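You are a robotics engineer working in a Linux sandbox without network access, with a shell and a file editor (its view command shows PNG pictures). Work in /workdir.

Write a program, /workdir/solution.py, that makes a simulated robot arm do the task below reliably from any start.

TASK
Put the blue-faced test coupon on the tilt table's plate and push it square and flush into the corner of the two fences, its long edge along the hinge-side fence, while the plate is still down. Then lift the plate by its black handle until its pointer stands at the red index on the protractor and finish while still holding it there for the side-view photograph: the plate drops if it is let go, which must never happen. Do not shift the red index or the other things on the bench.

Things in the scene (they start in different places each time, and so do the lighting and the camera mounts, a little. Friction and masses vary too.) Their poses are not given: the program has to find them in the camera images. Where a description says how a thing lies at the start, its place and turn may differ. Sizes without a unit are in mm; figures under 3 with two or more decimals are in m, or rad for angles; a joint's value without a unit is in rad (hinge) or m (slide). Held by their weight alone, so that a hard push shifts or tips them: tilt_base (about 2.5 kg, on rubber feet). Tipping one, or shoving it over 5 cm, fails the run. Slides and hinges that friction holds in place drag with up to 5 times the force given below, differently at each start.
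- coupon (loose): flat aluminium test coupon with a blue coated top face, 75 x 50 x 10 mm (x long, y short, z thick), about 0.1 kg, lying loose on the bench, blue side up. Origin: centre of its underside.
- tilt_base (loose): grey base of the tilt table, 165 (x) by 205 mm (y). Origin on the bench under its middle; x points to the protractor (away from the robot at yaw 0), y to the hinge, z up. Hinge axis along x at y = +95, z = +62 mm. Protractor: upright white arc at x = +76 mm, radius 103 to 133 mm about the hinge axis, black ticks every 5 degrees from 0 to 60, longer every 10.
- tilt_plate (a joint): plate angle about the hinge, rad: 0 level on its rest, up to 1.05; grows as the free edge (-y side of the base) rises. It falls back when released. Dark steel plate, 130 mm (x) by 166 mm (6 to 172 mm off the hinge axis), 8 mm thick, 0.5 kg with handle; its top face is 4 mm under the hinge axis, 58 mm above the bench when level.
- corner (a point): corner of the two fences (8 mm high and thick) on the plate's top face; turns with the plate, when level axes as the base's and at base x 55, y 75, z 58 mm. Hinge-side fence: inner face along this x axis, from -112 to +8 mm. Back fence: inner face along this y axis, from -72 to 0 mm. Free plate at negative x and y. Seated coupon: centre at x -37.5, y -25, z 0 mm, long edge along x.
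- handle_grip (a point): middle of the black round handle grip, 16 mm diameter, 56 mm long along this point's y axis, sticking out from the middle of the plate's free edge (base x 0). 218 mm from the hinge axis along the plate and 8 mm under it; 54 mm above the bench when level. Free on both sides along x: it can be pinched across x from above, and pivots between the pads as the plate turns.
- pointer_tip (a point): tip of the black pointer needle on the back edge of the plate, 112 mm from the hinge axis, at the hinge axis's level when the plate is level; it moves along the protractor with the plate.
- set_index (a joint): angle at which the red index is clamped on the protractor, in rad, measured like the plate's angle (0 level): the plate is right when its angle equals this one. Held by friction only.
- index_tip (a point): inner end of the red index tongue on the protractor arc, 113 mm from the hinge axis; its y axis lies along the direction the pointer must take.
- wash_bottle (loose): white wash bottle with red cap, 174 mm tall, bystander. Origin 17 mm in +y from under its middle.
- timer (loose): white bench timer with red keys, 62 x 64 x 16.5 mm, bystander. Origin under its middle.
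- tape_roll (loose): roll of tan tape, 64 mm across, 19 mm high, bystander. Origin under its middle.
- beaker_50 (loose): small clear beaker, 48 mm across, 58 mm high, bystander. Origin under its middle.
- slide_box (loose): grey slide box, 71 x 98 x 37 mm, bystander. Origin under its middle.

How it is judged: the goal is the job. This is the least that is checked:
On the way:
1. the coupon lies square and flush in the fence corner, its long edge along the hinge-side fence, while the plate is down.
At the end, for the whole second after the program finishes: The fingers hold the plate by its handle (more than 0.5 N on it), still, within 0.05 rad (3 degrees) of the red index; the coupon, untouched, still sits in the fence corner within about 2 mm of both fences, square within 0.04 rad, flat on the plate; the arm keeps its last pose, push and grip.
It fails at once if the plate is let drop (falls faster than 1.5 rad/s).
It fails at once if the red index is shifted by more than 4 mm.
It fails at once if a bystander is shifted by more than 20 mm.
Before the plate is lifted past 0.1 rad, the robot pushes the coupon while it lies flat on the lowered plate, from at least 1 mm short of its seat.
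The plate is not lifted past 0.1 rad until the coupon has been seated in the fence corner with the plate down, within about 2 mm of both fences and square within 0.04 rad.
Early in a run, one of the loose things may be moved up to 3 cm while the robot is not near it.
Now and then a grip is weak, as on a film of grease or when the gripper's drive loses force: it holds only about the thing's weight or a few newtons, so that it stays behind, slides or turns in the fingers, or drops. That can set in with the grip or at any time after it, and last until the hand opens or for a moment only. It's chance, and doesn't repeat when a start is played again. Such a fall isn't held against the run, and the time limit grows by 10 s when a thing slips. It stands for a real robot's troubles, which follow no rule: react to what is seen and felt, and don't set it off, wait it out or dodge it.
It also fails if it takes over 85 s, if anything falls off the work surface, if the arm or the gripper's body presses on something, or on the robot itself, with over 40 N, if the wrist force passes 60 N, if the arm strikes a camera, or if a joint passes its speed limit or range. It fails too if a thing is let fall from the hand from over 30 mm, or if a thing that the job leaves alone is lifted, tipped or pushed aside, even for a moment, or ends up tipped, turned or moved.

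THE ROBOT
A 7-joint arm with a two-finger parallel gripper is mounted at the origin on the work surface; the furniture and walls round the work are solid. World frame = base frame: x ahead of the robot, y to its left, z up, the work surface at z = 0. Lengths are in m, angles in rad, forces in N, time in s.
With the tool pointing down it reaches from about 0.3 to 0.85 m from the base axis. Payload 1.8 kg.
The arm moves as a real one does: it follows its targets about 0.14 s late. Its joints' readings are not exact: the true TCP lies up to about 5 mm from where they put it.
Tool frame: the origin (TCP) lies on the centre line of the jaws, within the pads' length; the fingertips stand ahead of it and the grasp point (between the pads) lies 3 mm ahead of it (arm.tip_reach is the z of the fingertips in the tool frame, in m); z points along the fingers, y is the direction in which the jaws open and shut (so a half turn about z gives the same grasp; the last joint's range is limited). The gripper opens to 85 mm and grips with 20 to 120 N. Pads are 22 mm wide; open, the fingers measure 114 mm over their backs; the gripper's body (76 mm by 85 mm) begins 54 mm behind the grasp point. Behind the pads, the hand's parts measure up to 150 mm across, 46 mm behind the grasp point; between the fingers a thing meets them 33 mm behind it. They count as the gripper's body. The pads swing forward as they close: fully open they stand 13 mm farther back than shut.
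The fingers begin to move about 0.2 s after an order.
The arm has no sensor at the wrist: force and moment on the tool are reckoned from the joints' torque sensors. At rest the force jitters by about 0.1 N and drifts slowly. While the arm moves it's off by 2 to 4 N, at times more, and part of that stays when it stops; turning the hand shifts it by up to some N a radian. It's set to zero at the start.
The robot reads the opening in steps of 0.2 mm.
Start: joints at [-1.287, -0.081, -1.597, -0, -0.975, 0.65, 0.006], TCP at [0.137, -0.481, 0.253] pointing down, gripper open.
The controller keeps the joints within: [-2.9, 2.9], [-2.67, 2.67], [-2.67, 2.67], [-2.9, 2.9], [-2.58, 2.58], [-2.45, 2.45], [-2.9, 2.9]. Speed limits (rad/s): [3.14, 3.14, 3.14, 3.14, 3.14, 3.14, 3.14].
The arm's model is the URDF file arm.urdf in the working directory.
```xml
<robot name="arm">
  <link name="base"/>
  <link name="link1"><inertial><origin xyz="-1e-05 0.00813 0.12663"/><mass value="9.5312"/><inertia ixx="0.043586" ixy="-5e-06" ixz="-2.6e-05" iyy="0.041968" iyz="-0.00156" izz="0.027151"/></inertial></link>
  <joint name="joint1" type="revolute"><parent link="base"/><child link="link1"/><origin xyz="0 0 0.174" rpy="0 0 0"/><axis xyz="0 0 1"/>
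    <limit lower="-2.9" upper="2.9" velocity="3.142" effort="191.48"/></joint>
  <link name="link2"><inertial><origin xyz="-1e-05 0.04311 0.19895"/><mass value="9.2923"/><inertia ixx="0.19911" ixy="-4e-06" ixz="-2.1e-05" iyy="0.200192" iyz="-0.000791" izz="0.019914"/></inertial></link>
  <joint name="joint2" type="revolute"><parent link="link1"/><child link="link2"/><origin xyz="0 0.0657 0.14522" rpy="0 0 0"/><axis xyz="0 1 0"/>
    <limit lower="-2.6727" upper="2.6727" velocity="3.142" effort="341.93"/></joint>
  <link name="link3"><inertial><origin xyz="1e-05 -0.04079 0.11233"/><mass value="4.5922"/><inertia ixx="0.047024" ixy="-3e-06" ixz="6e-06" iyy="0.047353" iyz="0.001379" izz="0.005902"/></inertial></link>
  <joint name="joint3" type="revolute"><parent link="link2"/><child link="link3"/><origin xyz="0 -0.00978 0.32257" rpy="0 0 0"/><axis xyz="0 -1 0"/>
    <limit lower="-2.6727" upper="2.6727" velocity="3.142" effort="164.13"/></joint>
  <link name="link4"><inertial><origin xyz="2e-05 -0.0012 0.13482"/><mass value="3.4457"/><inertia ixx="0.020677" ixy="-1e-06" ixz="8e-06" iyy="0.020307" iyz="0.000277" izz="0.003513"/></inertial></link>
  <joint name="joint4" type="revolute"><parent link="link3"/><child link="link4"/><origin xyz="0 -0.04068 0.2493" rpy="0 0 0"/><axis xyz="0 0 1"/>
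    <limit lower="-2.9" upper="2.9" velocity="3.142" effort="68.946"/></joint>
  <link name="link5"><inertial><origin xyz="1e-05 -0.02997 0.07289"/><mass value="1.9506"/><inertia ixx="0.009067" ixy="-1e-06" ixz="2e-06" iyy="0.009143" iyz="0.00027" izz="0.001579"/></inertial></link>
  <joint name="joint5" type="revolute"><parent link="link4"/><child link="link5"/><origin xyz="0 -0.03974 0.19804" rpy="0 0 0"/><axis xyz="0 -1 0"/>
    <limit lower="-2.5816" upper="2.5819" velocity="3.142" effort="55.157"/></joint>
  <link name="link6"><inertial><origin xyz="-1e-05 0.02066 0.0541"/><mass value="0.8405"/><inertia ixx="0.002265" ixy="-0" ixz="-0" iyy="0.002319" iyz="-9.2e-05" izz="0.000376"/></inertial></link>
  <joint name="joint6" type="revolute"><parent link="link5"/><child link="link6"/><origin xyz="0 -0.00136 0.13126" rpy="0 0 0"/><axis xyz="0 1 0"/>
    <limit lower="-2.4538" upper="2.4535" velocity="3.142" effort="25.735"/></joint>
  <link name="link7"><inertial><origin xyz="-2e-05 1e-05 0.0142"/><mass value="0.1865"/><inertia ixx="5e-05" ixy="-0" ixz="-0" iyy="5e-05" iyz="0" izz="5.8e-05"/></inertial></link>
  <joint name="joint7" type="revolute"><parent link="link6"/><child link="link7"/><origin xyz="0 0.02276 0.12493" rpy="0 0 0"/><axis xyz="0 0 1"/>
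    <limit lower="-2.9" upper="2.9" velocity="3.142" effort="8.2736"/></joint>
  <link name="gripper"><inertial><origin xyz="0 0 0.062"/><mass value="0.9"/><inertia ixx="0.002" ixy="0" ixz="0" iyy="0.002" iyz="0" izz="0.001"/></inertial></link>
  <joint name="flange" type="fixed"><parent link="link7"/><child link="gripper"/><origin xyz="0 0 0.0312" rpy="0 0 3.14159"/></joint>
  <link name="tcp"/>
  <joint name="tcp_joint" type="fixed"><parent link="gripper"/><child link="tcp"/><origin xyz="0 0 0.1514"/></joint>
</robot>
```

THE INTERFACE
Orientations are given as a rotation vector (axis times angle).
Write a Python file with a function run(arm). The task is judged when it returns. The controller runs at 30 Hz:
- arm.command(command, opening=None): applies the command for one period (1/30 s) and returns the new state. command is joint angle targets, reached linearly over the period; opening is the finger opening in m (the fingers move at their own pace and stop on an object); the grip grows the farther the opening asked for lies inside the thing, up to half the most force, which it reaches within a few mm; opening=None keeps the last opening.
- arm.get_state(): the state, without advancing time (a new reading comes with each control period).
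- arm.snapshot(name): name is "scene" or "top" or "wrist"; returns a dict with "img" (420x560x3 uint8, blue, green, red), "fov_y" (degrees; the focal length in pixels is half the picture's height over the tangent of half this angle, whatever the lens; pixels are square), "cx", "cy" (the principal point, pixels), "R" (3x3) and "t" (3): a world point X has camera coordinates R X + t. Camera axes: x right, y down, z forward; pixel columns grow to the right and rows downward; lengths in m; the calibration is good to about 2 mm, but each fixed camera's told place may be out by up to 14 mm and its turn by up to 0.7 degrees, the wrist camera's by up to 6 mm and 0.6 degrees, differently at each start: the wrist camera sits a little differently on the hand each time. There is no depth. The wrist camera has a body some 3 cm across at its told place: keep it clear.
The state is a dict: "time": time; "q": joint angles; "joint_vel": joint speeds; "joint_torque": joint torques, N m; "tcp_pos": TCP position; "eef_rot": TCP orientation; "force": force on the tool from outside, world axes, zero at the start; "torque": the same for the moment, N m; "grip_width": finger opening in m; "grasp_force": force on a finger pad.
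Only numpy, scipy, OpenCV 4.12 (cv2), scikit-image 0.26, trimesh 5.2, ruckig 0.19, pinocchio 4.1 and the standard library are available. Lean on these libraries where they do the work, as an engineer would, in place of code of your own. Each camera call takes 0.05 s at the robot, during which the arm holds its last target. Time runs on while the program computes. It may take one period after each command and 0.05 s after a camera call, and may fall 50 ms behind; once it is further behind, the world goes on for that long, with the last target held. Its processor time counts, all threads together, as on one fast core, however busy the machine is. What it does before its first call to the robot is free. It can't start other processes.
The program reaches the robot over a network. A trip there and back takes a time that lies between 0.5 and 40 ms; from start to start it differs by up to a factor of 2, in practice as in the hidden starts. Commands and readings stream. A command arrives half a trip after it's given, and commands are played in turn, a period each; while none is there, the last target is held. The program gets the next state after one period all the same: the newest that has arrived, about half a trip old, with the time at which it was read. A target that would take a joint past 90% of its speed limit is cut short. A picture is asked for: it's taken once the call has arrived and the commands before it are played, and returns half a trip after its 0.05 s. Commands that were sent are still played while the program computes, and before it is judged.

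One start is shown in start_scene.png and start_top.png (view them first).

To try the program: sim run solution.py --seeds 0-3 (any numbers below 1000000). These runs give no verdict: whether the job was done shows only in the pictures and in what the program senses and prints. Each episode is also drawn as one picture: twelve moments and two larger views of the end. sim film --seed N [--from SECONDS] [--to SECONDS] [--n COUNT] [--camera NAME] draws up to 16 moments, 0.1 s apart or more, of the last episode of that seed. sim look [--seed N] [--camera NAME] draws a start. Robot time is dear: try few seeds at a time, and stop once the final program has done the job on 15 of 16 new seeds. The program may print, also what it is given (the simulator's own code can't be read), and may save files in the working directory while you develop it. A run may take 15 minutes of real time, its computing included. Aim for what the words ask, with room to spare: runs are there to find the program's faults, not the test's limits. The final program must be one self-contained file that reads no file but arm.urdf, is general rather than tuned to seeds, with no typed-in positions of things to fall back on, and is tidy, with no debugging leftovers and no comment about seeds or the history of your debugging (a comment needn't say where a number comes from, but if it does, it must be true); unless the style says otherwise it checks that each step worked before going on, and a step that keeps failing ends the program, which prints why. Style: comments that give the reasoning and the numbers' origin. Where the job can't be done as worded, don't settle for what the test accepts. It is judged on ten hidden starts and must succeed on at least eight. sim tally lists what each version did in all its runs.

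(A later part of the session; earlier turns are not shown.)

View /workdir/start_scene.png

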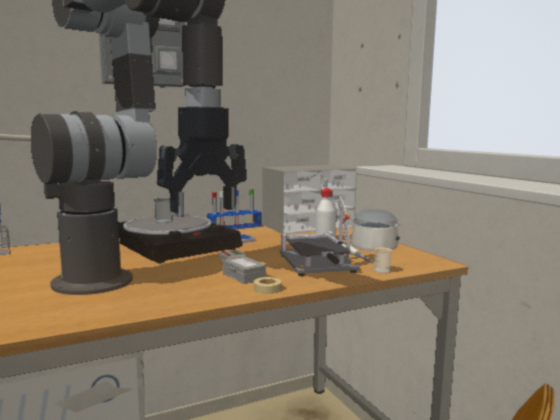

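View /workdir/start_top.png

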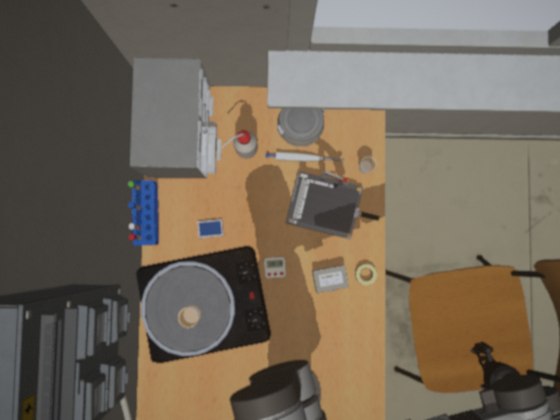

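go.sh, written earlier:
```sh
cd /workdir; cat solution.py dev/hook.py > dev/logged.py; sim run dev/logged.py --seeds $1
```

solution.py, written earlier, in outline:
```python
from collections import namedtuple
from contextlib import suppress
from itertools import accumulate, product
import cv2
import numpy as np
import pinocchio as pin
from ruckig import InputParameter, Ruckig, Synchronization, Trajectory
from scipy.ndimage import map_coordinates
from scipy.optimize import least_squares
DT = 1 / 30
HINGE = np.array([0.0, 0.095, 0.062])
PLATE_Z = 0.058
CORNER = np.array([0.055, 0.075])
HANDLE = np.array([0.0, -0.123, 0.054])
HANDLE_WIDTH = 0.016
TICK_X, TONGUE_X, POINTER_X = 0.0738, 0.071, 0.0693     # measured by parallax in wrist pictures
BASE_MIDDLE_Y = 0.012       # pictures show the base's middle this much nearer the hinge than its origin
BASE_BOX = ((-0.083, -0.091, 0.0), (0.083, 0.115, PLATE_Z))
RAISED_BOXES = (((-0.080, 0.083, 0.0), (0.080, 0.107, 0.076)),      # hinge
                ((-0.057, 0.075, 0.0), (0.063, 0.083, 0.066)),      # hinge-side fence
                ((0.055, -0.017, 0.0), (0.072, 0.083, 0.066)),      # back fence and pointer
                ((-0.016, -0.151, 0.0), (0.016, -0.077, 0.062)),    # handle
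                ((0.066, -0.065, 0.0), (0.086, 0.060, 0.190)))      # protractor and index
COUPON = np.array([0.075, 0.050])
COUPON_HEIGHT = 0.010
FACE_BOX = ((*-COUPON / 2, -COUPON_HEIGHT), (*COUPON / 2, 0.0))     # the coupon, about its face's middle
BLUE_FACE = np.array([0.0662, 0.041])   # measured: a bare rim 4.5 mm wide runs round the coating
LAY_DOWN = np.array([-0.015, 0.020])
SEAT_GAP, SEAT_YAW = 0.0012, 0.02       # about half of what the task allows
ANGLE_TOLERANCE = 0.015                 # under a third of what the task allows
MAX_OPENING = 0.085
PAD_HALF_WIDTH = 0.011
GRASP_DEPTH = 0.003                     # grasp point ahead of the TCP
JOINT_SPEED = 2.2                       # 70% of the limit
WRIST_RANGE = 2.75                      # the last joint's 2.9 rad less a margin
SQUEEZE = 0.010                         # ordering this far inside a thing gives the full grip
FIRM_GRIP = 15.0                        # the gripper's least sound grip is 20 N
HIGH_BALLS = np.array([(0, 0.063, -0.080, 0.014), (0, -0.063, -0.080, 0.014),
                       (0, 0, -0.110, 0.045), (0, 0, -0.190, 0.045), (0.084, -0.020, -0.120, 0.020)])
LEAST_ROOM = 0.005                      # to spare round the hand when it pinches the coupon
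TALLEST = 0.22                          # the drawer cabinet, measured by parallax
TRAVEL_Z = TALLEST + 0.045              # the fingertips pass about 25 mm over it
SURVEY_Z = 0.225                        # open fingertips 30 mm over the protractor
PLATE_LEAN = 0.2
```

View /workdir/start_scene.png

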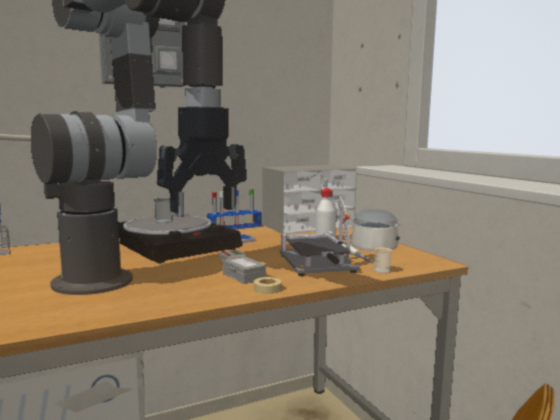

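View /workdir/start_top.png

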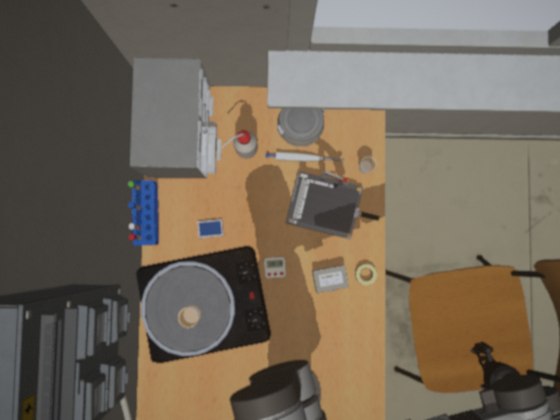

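```bash
cd /workdir && ls dev; cat dev/go.sh; cat dev/lg.py; cat dev/t10.py; cat dev/t8.py; python - <<'E'
import pickle,cv2,numpy as np
d=pickle.load(open('dev/p0.pkl','rb'))
print(type(d), d.keys() if isinstance(d,dict) else len(d))
E
```

```text
V.pkl
base.py
d_9266.pkl
e.py
ed.py
fault.py
faulty.py
fin.py
go.sh
hook.py
lg.py
logged.py
looks.txt
p0.pkl
p0.py
p1.py
run_0.pkl
run_4007.pkl
run_4008.pkl
run_4012.pkl
run_4086.pkl
run_4302.pkl
run_4529.pkl
run_4918.pkl
run_4919.pkl
run_5484.pkl
run_5599.pkl
run_5640.pkl
run_5642.pkl
run_5933.pkl
run_5943.pkl
run_6394.pkl
run_6596.pkl
run_6825.pkl
run_6826.pkl
run_6827.pkl
run_7163.pkl
run_7169.pkl
run_7226.pkl
run_7227.pkl
run_7235.pkl
run_7368.pkl
run_7370.pkl
run_7439.pkl
sh.py
t1.py
t10.py
t11.py
t2.py
t3.py
t4.py
t5.py
t6.py
t7.py
t8.py
t9.py
v1.py
v2.py
with_dbg.py
cd /workdir; cat solution.py dev/hook.py > dev/logged.py; sim run dev/logged.py --seeds $1
import sys; sys.path.insert(0,'.')
from solution import *
import pickle
d=pickle.load(open('dev/run_%s.pkl'%sys.argv[1],'rb')); t0,t1=map(float,sys.argv[2:4]); k=int(sys.argv[4]) if len(sys.argv)>4 else 1
m=pin.buildModelFromUrdf('arm.urdf'); D=m.createData(); f=m.getFrameId('tcp')
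np.set_printoptions(suppress=True)
for q,o,s in [l for l in d['log'] if t0<=l[2]['time']<=t1][::k]:
    pin.framesForwardKinematics(m,D,q); p=D.oMf[f].translation
    print('%.2f'%s['time'],np.round(p*1e3,1),np.round((s['tcp_pos']-p)*1e3,1),np.round(s['force'],1),round(s['grip_width']*1e3,1),round(s['grasp_force'],1))
import sys; sys.path.insert(0,'.')
from solution import *
import pickle,time,glob,io,contextlib
class A:
    tip_reach=.022
    def get_state(s): return dict(q=[-1.287,-.081,-1.597,0,-.975,.65,0])
rng=np.random.default_rng(0)
for n in '4008 7368 7226 7235 6826 4918 5943 4086 5640 5599 5484 4302 6394 7163 6596'.split():
    d=pickle.load(open('dev/run_%s.pkl'%n,'rb')); S=d['shots']; c=S[4]; j=Job(A()); j.table=c['table']; top=View(S[0]); rt=table_from_above(top); rc=blue_rectangle(top,np.eye(4),.01)
    shift=(rt-j.table)[:3,3]*[1,1,0]; top.camera=top.camera@rigid(shift); j.clutter_from_above=ClutterMap(top,top.low,[box_corners(rigid(-shift)@rc,FACE_BOX,.008),*j.table_outline(.012)])
    v=View(c,c['corr']); face,_=fit_coupon(v,j.table); room=j.clearance(v,face); f0=np.linalg.inv(j.table)@rigid(-shift)@rc; f0=planar(*f0[:2,3],0,.01); o=[]
    def boom(p,op): raise KeyError(p)
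    j.travel=boom
    for k in range(9):
        f=face if k==0 else f0@planar(.028*np.cos(k*np.pi/4),.028*np.sin(k*np.pi/4),rng.uniform(-1.6,1.6))
        if j.choose_grasp(f,room).room>=LEAST_ROOM: o.append('.'); continue
        b=io.StringIO(); t=time.time()
        try:
            with contextlib.redirect_stdout(b): j.make_room(f,room)
        except KeyError as e:
            w=b.getvalue().replace('[',' ').replace(']',' ').split(); sh=j.table[:3,:3].T@np.array(w[3:6],float)
            o.append('s%d/L%.1f/%d'%(float(w[2])*1e3,e.args[0][4],1e3*j.choose_grasp(rigid(sh)@f,room).room))
        except JobFailed: o.append('FAIL')
    print(n,*o)
print(time.time()-t)
import sys; sys.path.insert(0,'.')
from solution import *
import pickle,time
class A:
    tip_reach=.022
    def get_state(s): return dict(q=[-1.287,-.081,-1.597,0,-.975,.65,0])
ims=[]
for n in sys.argv[1:]:
    d=pickle.load(open('dev/run_%s.pkl'%n,'rb')); S=d['shots']; c=S[4]; j=Job(A()); j.table=c['table']; top=View(S[0]); rt=table_from_above(top); rc=blue_rectangle(top,np.eye(4),.01)
    shift=(rt-j.table)[:3,3]*[1,1,0]; top.camera=top.camera@rigid(shift); j.clutter_from_above=ClutterMap(top,top.low,[box_corners(rigid(-shift)@rc,FACE_BOX,.008),*j.table_outline(.012)])
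    v=View(c,c['corr']); face,_=fit_coupon(v,j.table); room=j.clearance(v,face); t=time.time(); g=j.choose_grasp(face,room); t=time.time()-t
    print(n,np.round(g.pose,2),g.width,round(g.room,4),round(t,4),np.round(rc[:2,3]-shift[:2]-(j.table@face)[:2,3],3))
    if g.room<LEAST_ROOM:
        j.travel=lambda *a:1/0
        try: j.make_room(face,room)
        except Exception as e: print('  ',repr(e))
    a=top.image.copy(); a[j.clutter_from_above.pixels_to_clutter==0]//=2; a[j.clutter_from_above.pixels_to_clutter==0,0]+=100
    b=v.image.copy(); m=ClutterMap(v,v.low,[]).pixels_to_clutter==0; b[m]//=2; b[m,0]+=100
    for im,w in ((a,top),(b,v)):
        for u in w.project(w.camera,apply(hand_frame(g.pose),np.vstack([HIGH_BALLS,finger_balls(g.opening)])[:,:3])): cv2.circle(im,tuple(u.astype(int)),2,(0,255,0),-1)
    ims.append(np.hstack([cv2.resize(a[80:290,130:410],None,fx=2,fy=2),b]))
cv2.imwrite('m.png',np.vstack([np.hstack(ims[i:i+2]) for i in range(0,len(ims),2)]))
<class 'dict'> dict_keys(['scene', 'top', 'wrist', 's'])
```

```bash
cd /workdir && cat > dev/t12.py <<'E'
import sys; sys.path.insert(0,'.')
from solution import *
import pickle,glob
d=pickle.load(open('dev/p0.pkl','rb'))
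s,t=View(d['scene']),View(d['top'])
print(np.linalg.inv(s.camera)[:3,3],np.linalg.inv(t.camera)[:3,3])
cv2.imwrite('m.png',np.hstack([cv2.resize(s.image[0:140,60:240],None,fx=5,fy=5,interpolation=cv2.INTER_CUBIC),cv2.resize(cv2.convertScaleAbs(t.image[270:410,0:180],alpha=2),None,fx=5,fy=5,interpolation=cv2.INTER_CUBIC)]))
m=pin.buildModelFromUrdf('arm.urdf'); D=m.createData()
for f in sorted(glob.glob('dev/run_*.pkl')):
    L=pickle.load(open(f,'rb'))['log']
    best=[]
    for q,o,st in L[::3]:
        pin.forwardKinematics(m,D,np.array(st['q'])); P=np.array([D.oMi[i].translation for i in range(1,8)]); best.append((P[2:6,1].max(),st['time'],np.array(st['q']),P))
    b=max(best,key=lambda b:b[0]); print(f[8:-4],round(b[0],3),round(b[1],1),np.round(b[2],2),np.round(b[3][2:6],2).tolist())
E
python dev/t12.py
```

View /workdir/m.png

```text
[-0.05745848 -1.17943997  0.37259398] [0.44498176 0.0516882  1.62426821]
0 0.157 4.8 [-0.57 -0.68 -2.22  0.31 -0.62  0.65 -0.76] [[-0.14, 0.16, 0.57], [0.05, -0.01, 0.58], [0.19, -0.15, 0.57], [0.3, -0.19, 0.5]]
4007 0.156 4.2 [-0.57 -0.68 -2.23  0.3  -0.6   0.65 -0.76] [[-0.14, 0.16, 0.57], [0.05, -0.01, 0.57], [0.19, -0.15, 0.56], [0.3, -0.19, 0.5]]
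4008 0.293 24.5 [ 0.57  0.33 -1.6  -0.21 -0.6   0.65  1.79] [[0.06, 0.1, 0.62], [0.27, 0.2, 0.54], [0.45, 0.27, 0.47], [0.53, 0.29, 0.37]]
4012 0.232 8.9 [ 0.41  0.37 -1.18  0.01 -0.94  0.65 -0.02] [[0.08, 0.1, 0.62], [0.33, 0.16, 0.63], [0.53, 0.2, 0.63], [0.6, 0.23, 0.53]]
4086 0.144 13.8 [ 0.33  0.01 -1.82 -0.   -0.66  0.65 -1.13] [[-0.02, 0.05, 0.64], [0.23, 0.09, 0.58], [0.42, 0.12, 0.53], [0.5, 0.14, 0.42]]
4302 0.233 15.2 [ 0.56 -0.13 -1.99 -0.09 -0.45  0.65  0.45] [[-0.06, 0.03, 0.64], [0.16, 0.12, 0.57], [0.34, 0.19, 0.52], [0.43, 0.23, 0.43]]
4529 0.195 16.7 [ 0.42  0.26 -1.22 -0.22 -1.18  0.68  2.25] [[0.05, 0.09, 0.63], [0.3, 0.15, 0.65], [0.49, 0.2, 0.68], [0.56, 0.19, 0.57]]
4918 0.259 16.2 [ 0.52  0.17 -1.68 -0.14 -0.49  0.65  0.78] [[0.02, 0.08, 0.64], [0.25, 0.16, 0.57], [0.43, 0.22, 0.52], [0.52, 0.26, 0.43]]
4919 0.259 16.2 [ 0.52  0.16 -1.68 -0.14 -0.49  0.65  0.78] [[0.02, 0.07, 0.64], [0.25, 0.16, 0.57], [0.43, 0.22, 0.52], [0.52, 0.26, 0.43]]
5484 0.146 15.8 [ 0.35 -0.05 -1.91 -0.11 -0.45  0.65  0.56] [[-0.03, 0.05, 0.64], [0.2, 0.09, 0.57], [0.4, 0.12, 0.52], [0.49, 0.15, 0.43]]
5599 0.122 14.1 [ 0.27  0.07 -1.94  0.16 -0.33  0.65 -0.82] [[0.01, 0.06, 0.64], [0.23, 0.08, 0.53], [0.41, 0.09, 0.44], [0.5, 0.12, 0.35]]
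5640 0.116 1.0 [-0.79 -0.34 -1.84  0.   -0.98  0.65  0.76] [[-0.04, 0.12, 0.62], [0.11, -0.09, 0.64], [0.22, -0.26, 0.65], [0.28, -0.32, 0.55]]
5642 0.16 17.7 [ 0.3   0.31 -1.16 -0.01 -0.97  0.71  2.55] [[0.08, 0.08, 0.63], [0.33, 0.12, 0.65], [0.53, 0.14, 0.67], [0.61, 0.16, 0.57]]
5933 0.158 4.2 [-0.49 -0.8  -2.28  0.3  -0.67  0.65 -0.74] [[-0.18, 0.16, 0.54], [0.02, 0.01, 0.57], [0.18, -0.12, 0.57], [0.29, -0.15, 0.5]]
5943 0.157 4.3 [-0.48 -0.8  -2.31  0.3  -0.64  0.65 -0.75] [[-0.18, 0.16, 0.54], [0.02, 0.01, 0.56], [0.18, -0.12, 0.56], [0.29, -0.15, 0.49]]
6394 0.168 20.0 [ 0.34  0.21 -1.7  -0.   -0.57  0.65  1.02] [[0.05, 0.08, 0.63], [0.28, 0.12, 0.55], [0.47, 0.14, 0.48], [0.54, 0.17, 0.38]]
6596 0.296 15.7 [ 0.57  0.34 -1.45 -0.15 -0.83  0.65  2.32] [[0.06, 0.11, 0.62], [0.29, 0.2, 0.57], [0.47, 0.27, 0.53], [0.54, 0.3, 0.42]]
6825 0.2 22.7 [ 0.4   0.19 -1.62 -0.   -0.68  0.65 -1.39] [[0.03, 0.08, 0.64], [0.27, 0.13, 0.58], [0.47, 0.17, 0.53], [0.54, 0.2, 0.43]]
6826 0.196 13.9 [ 0.39  0.15 -1.47 -0.   -0.88  0.65  0.55] [[0.02, 0.07, 0.64], [0.27, 0.13, 0.63], [0.47, 0.17, 0.62], [0.54, 0.2, 0.51]]
6827 0.163 7.1 [ 0.38 -0.07 -1.62 -0.   -0.93  0.65  0.37] [[-0.04, 0.04, 0.64], [0.21, 0.1, 0.64], [0.41, 0.13, 0.65], [0.48, 0.16, 0.54]]
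7163 0.274 16.7 [ 0.51  0.28 -1.55 -0.14 -0.51  0.65  0.77] [[0.05, 0.09, 0.63], [0.28, 0.18, 0.57], [0.47, 0.24, 0.52], [0.55, 0.27, 0.43]]
7169 0.274 15.9 [ 0.52  0.28 -1.55 -0.14 -0.51  0.65  0.76] [[0.05, 0.09, 0.63], [0.28, 0.18, 0.56], [0.47, 0.24, 0.52], [0.55, 0.27, 0.43]]
7226 0.246 9.2 [ 0.49  0.02 -1.51  0.11 -0.78  0.65 -0.55] [[-0.02, 0.05, 0.64], [0.22, 0.13, 0.65], [0.41, 0.19, 0.65], [0.49, 0.25, 0.57]]
7227 0.163 8.2 [ 0.3   0.14 -1.36  0.19 -0.93  0.65 -1.27] [[0.03, 0.07, 0.64], [0.28, 0.1, 0.65], [0.48, 0.12, 0.66], [0.55, 0.16, 0.56]]
7235 0.273 10.0 [ 0.53  0.21 -1.27 -0.04 -1.01  0.65  1.62] [[0.03, 0.08, 0.63], [0.26, 0.17, 0.66], [0.46, 0.24, 0.68], [0.53, 0.27, 0.57]]
7368 0.244 14.3 [ 0.46  0.23 -1.71  0.21 -0.48  0.65 -1.28] [[0.04, 0.08, 0.63], [0.27, 0.15, 0.54], [0.45, 0.2, 0.46], [0.52, 0.24, 0.36]]
7370 0.158 8.2 [ 0.29  0.09 -1.42  0.19 -0.92  0.65 -1.27] [[0.01, 0.06, 0.64], [0.26, 0.09, 0.66], [0.46, 0.12, 0.66], [0.54, 0.16, 0.56]]
7439 0.113 9.0 [ 0.24  0.05 -1.53  0.01 -0.61  0.65 -0.03] [[0.0, 0.06, 0.64], [0.25, 0.08, 0.64], [0.46, 0.09, 0.64], [0.56, 0.11, 0.56]]
```

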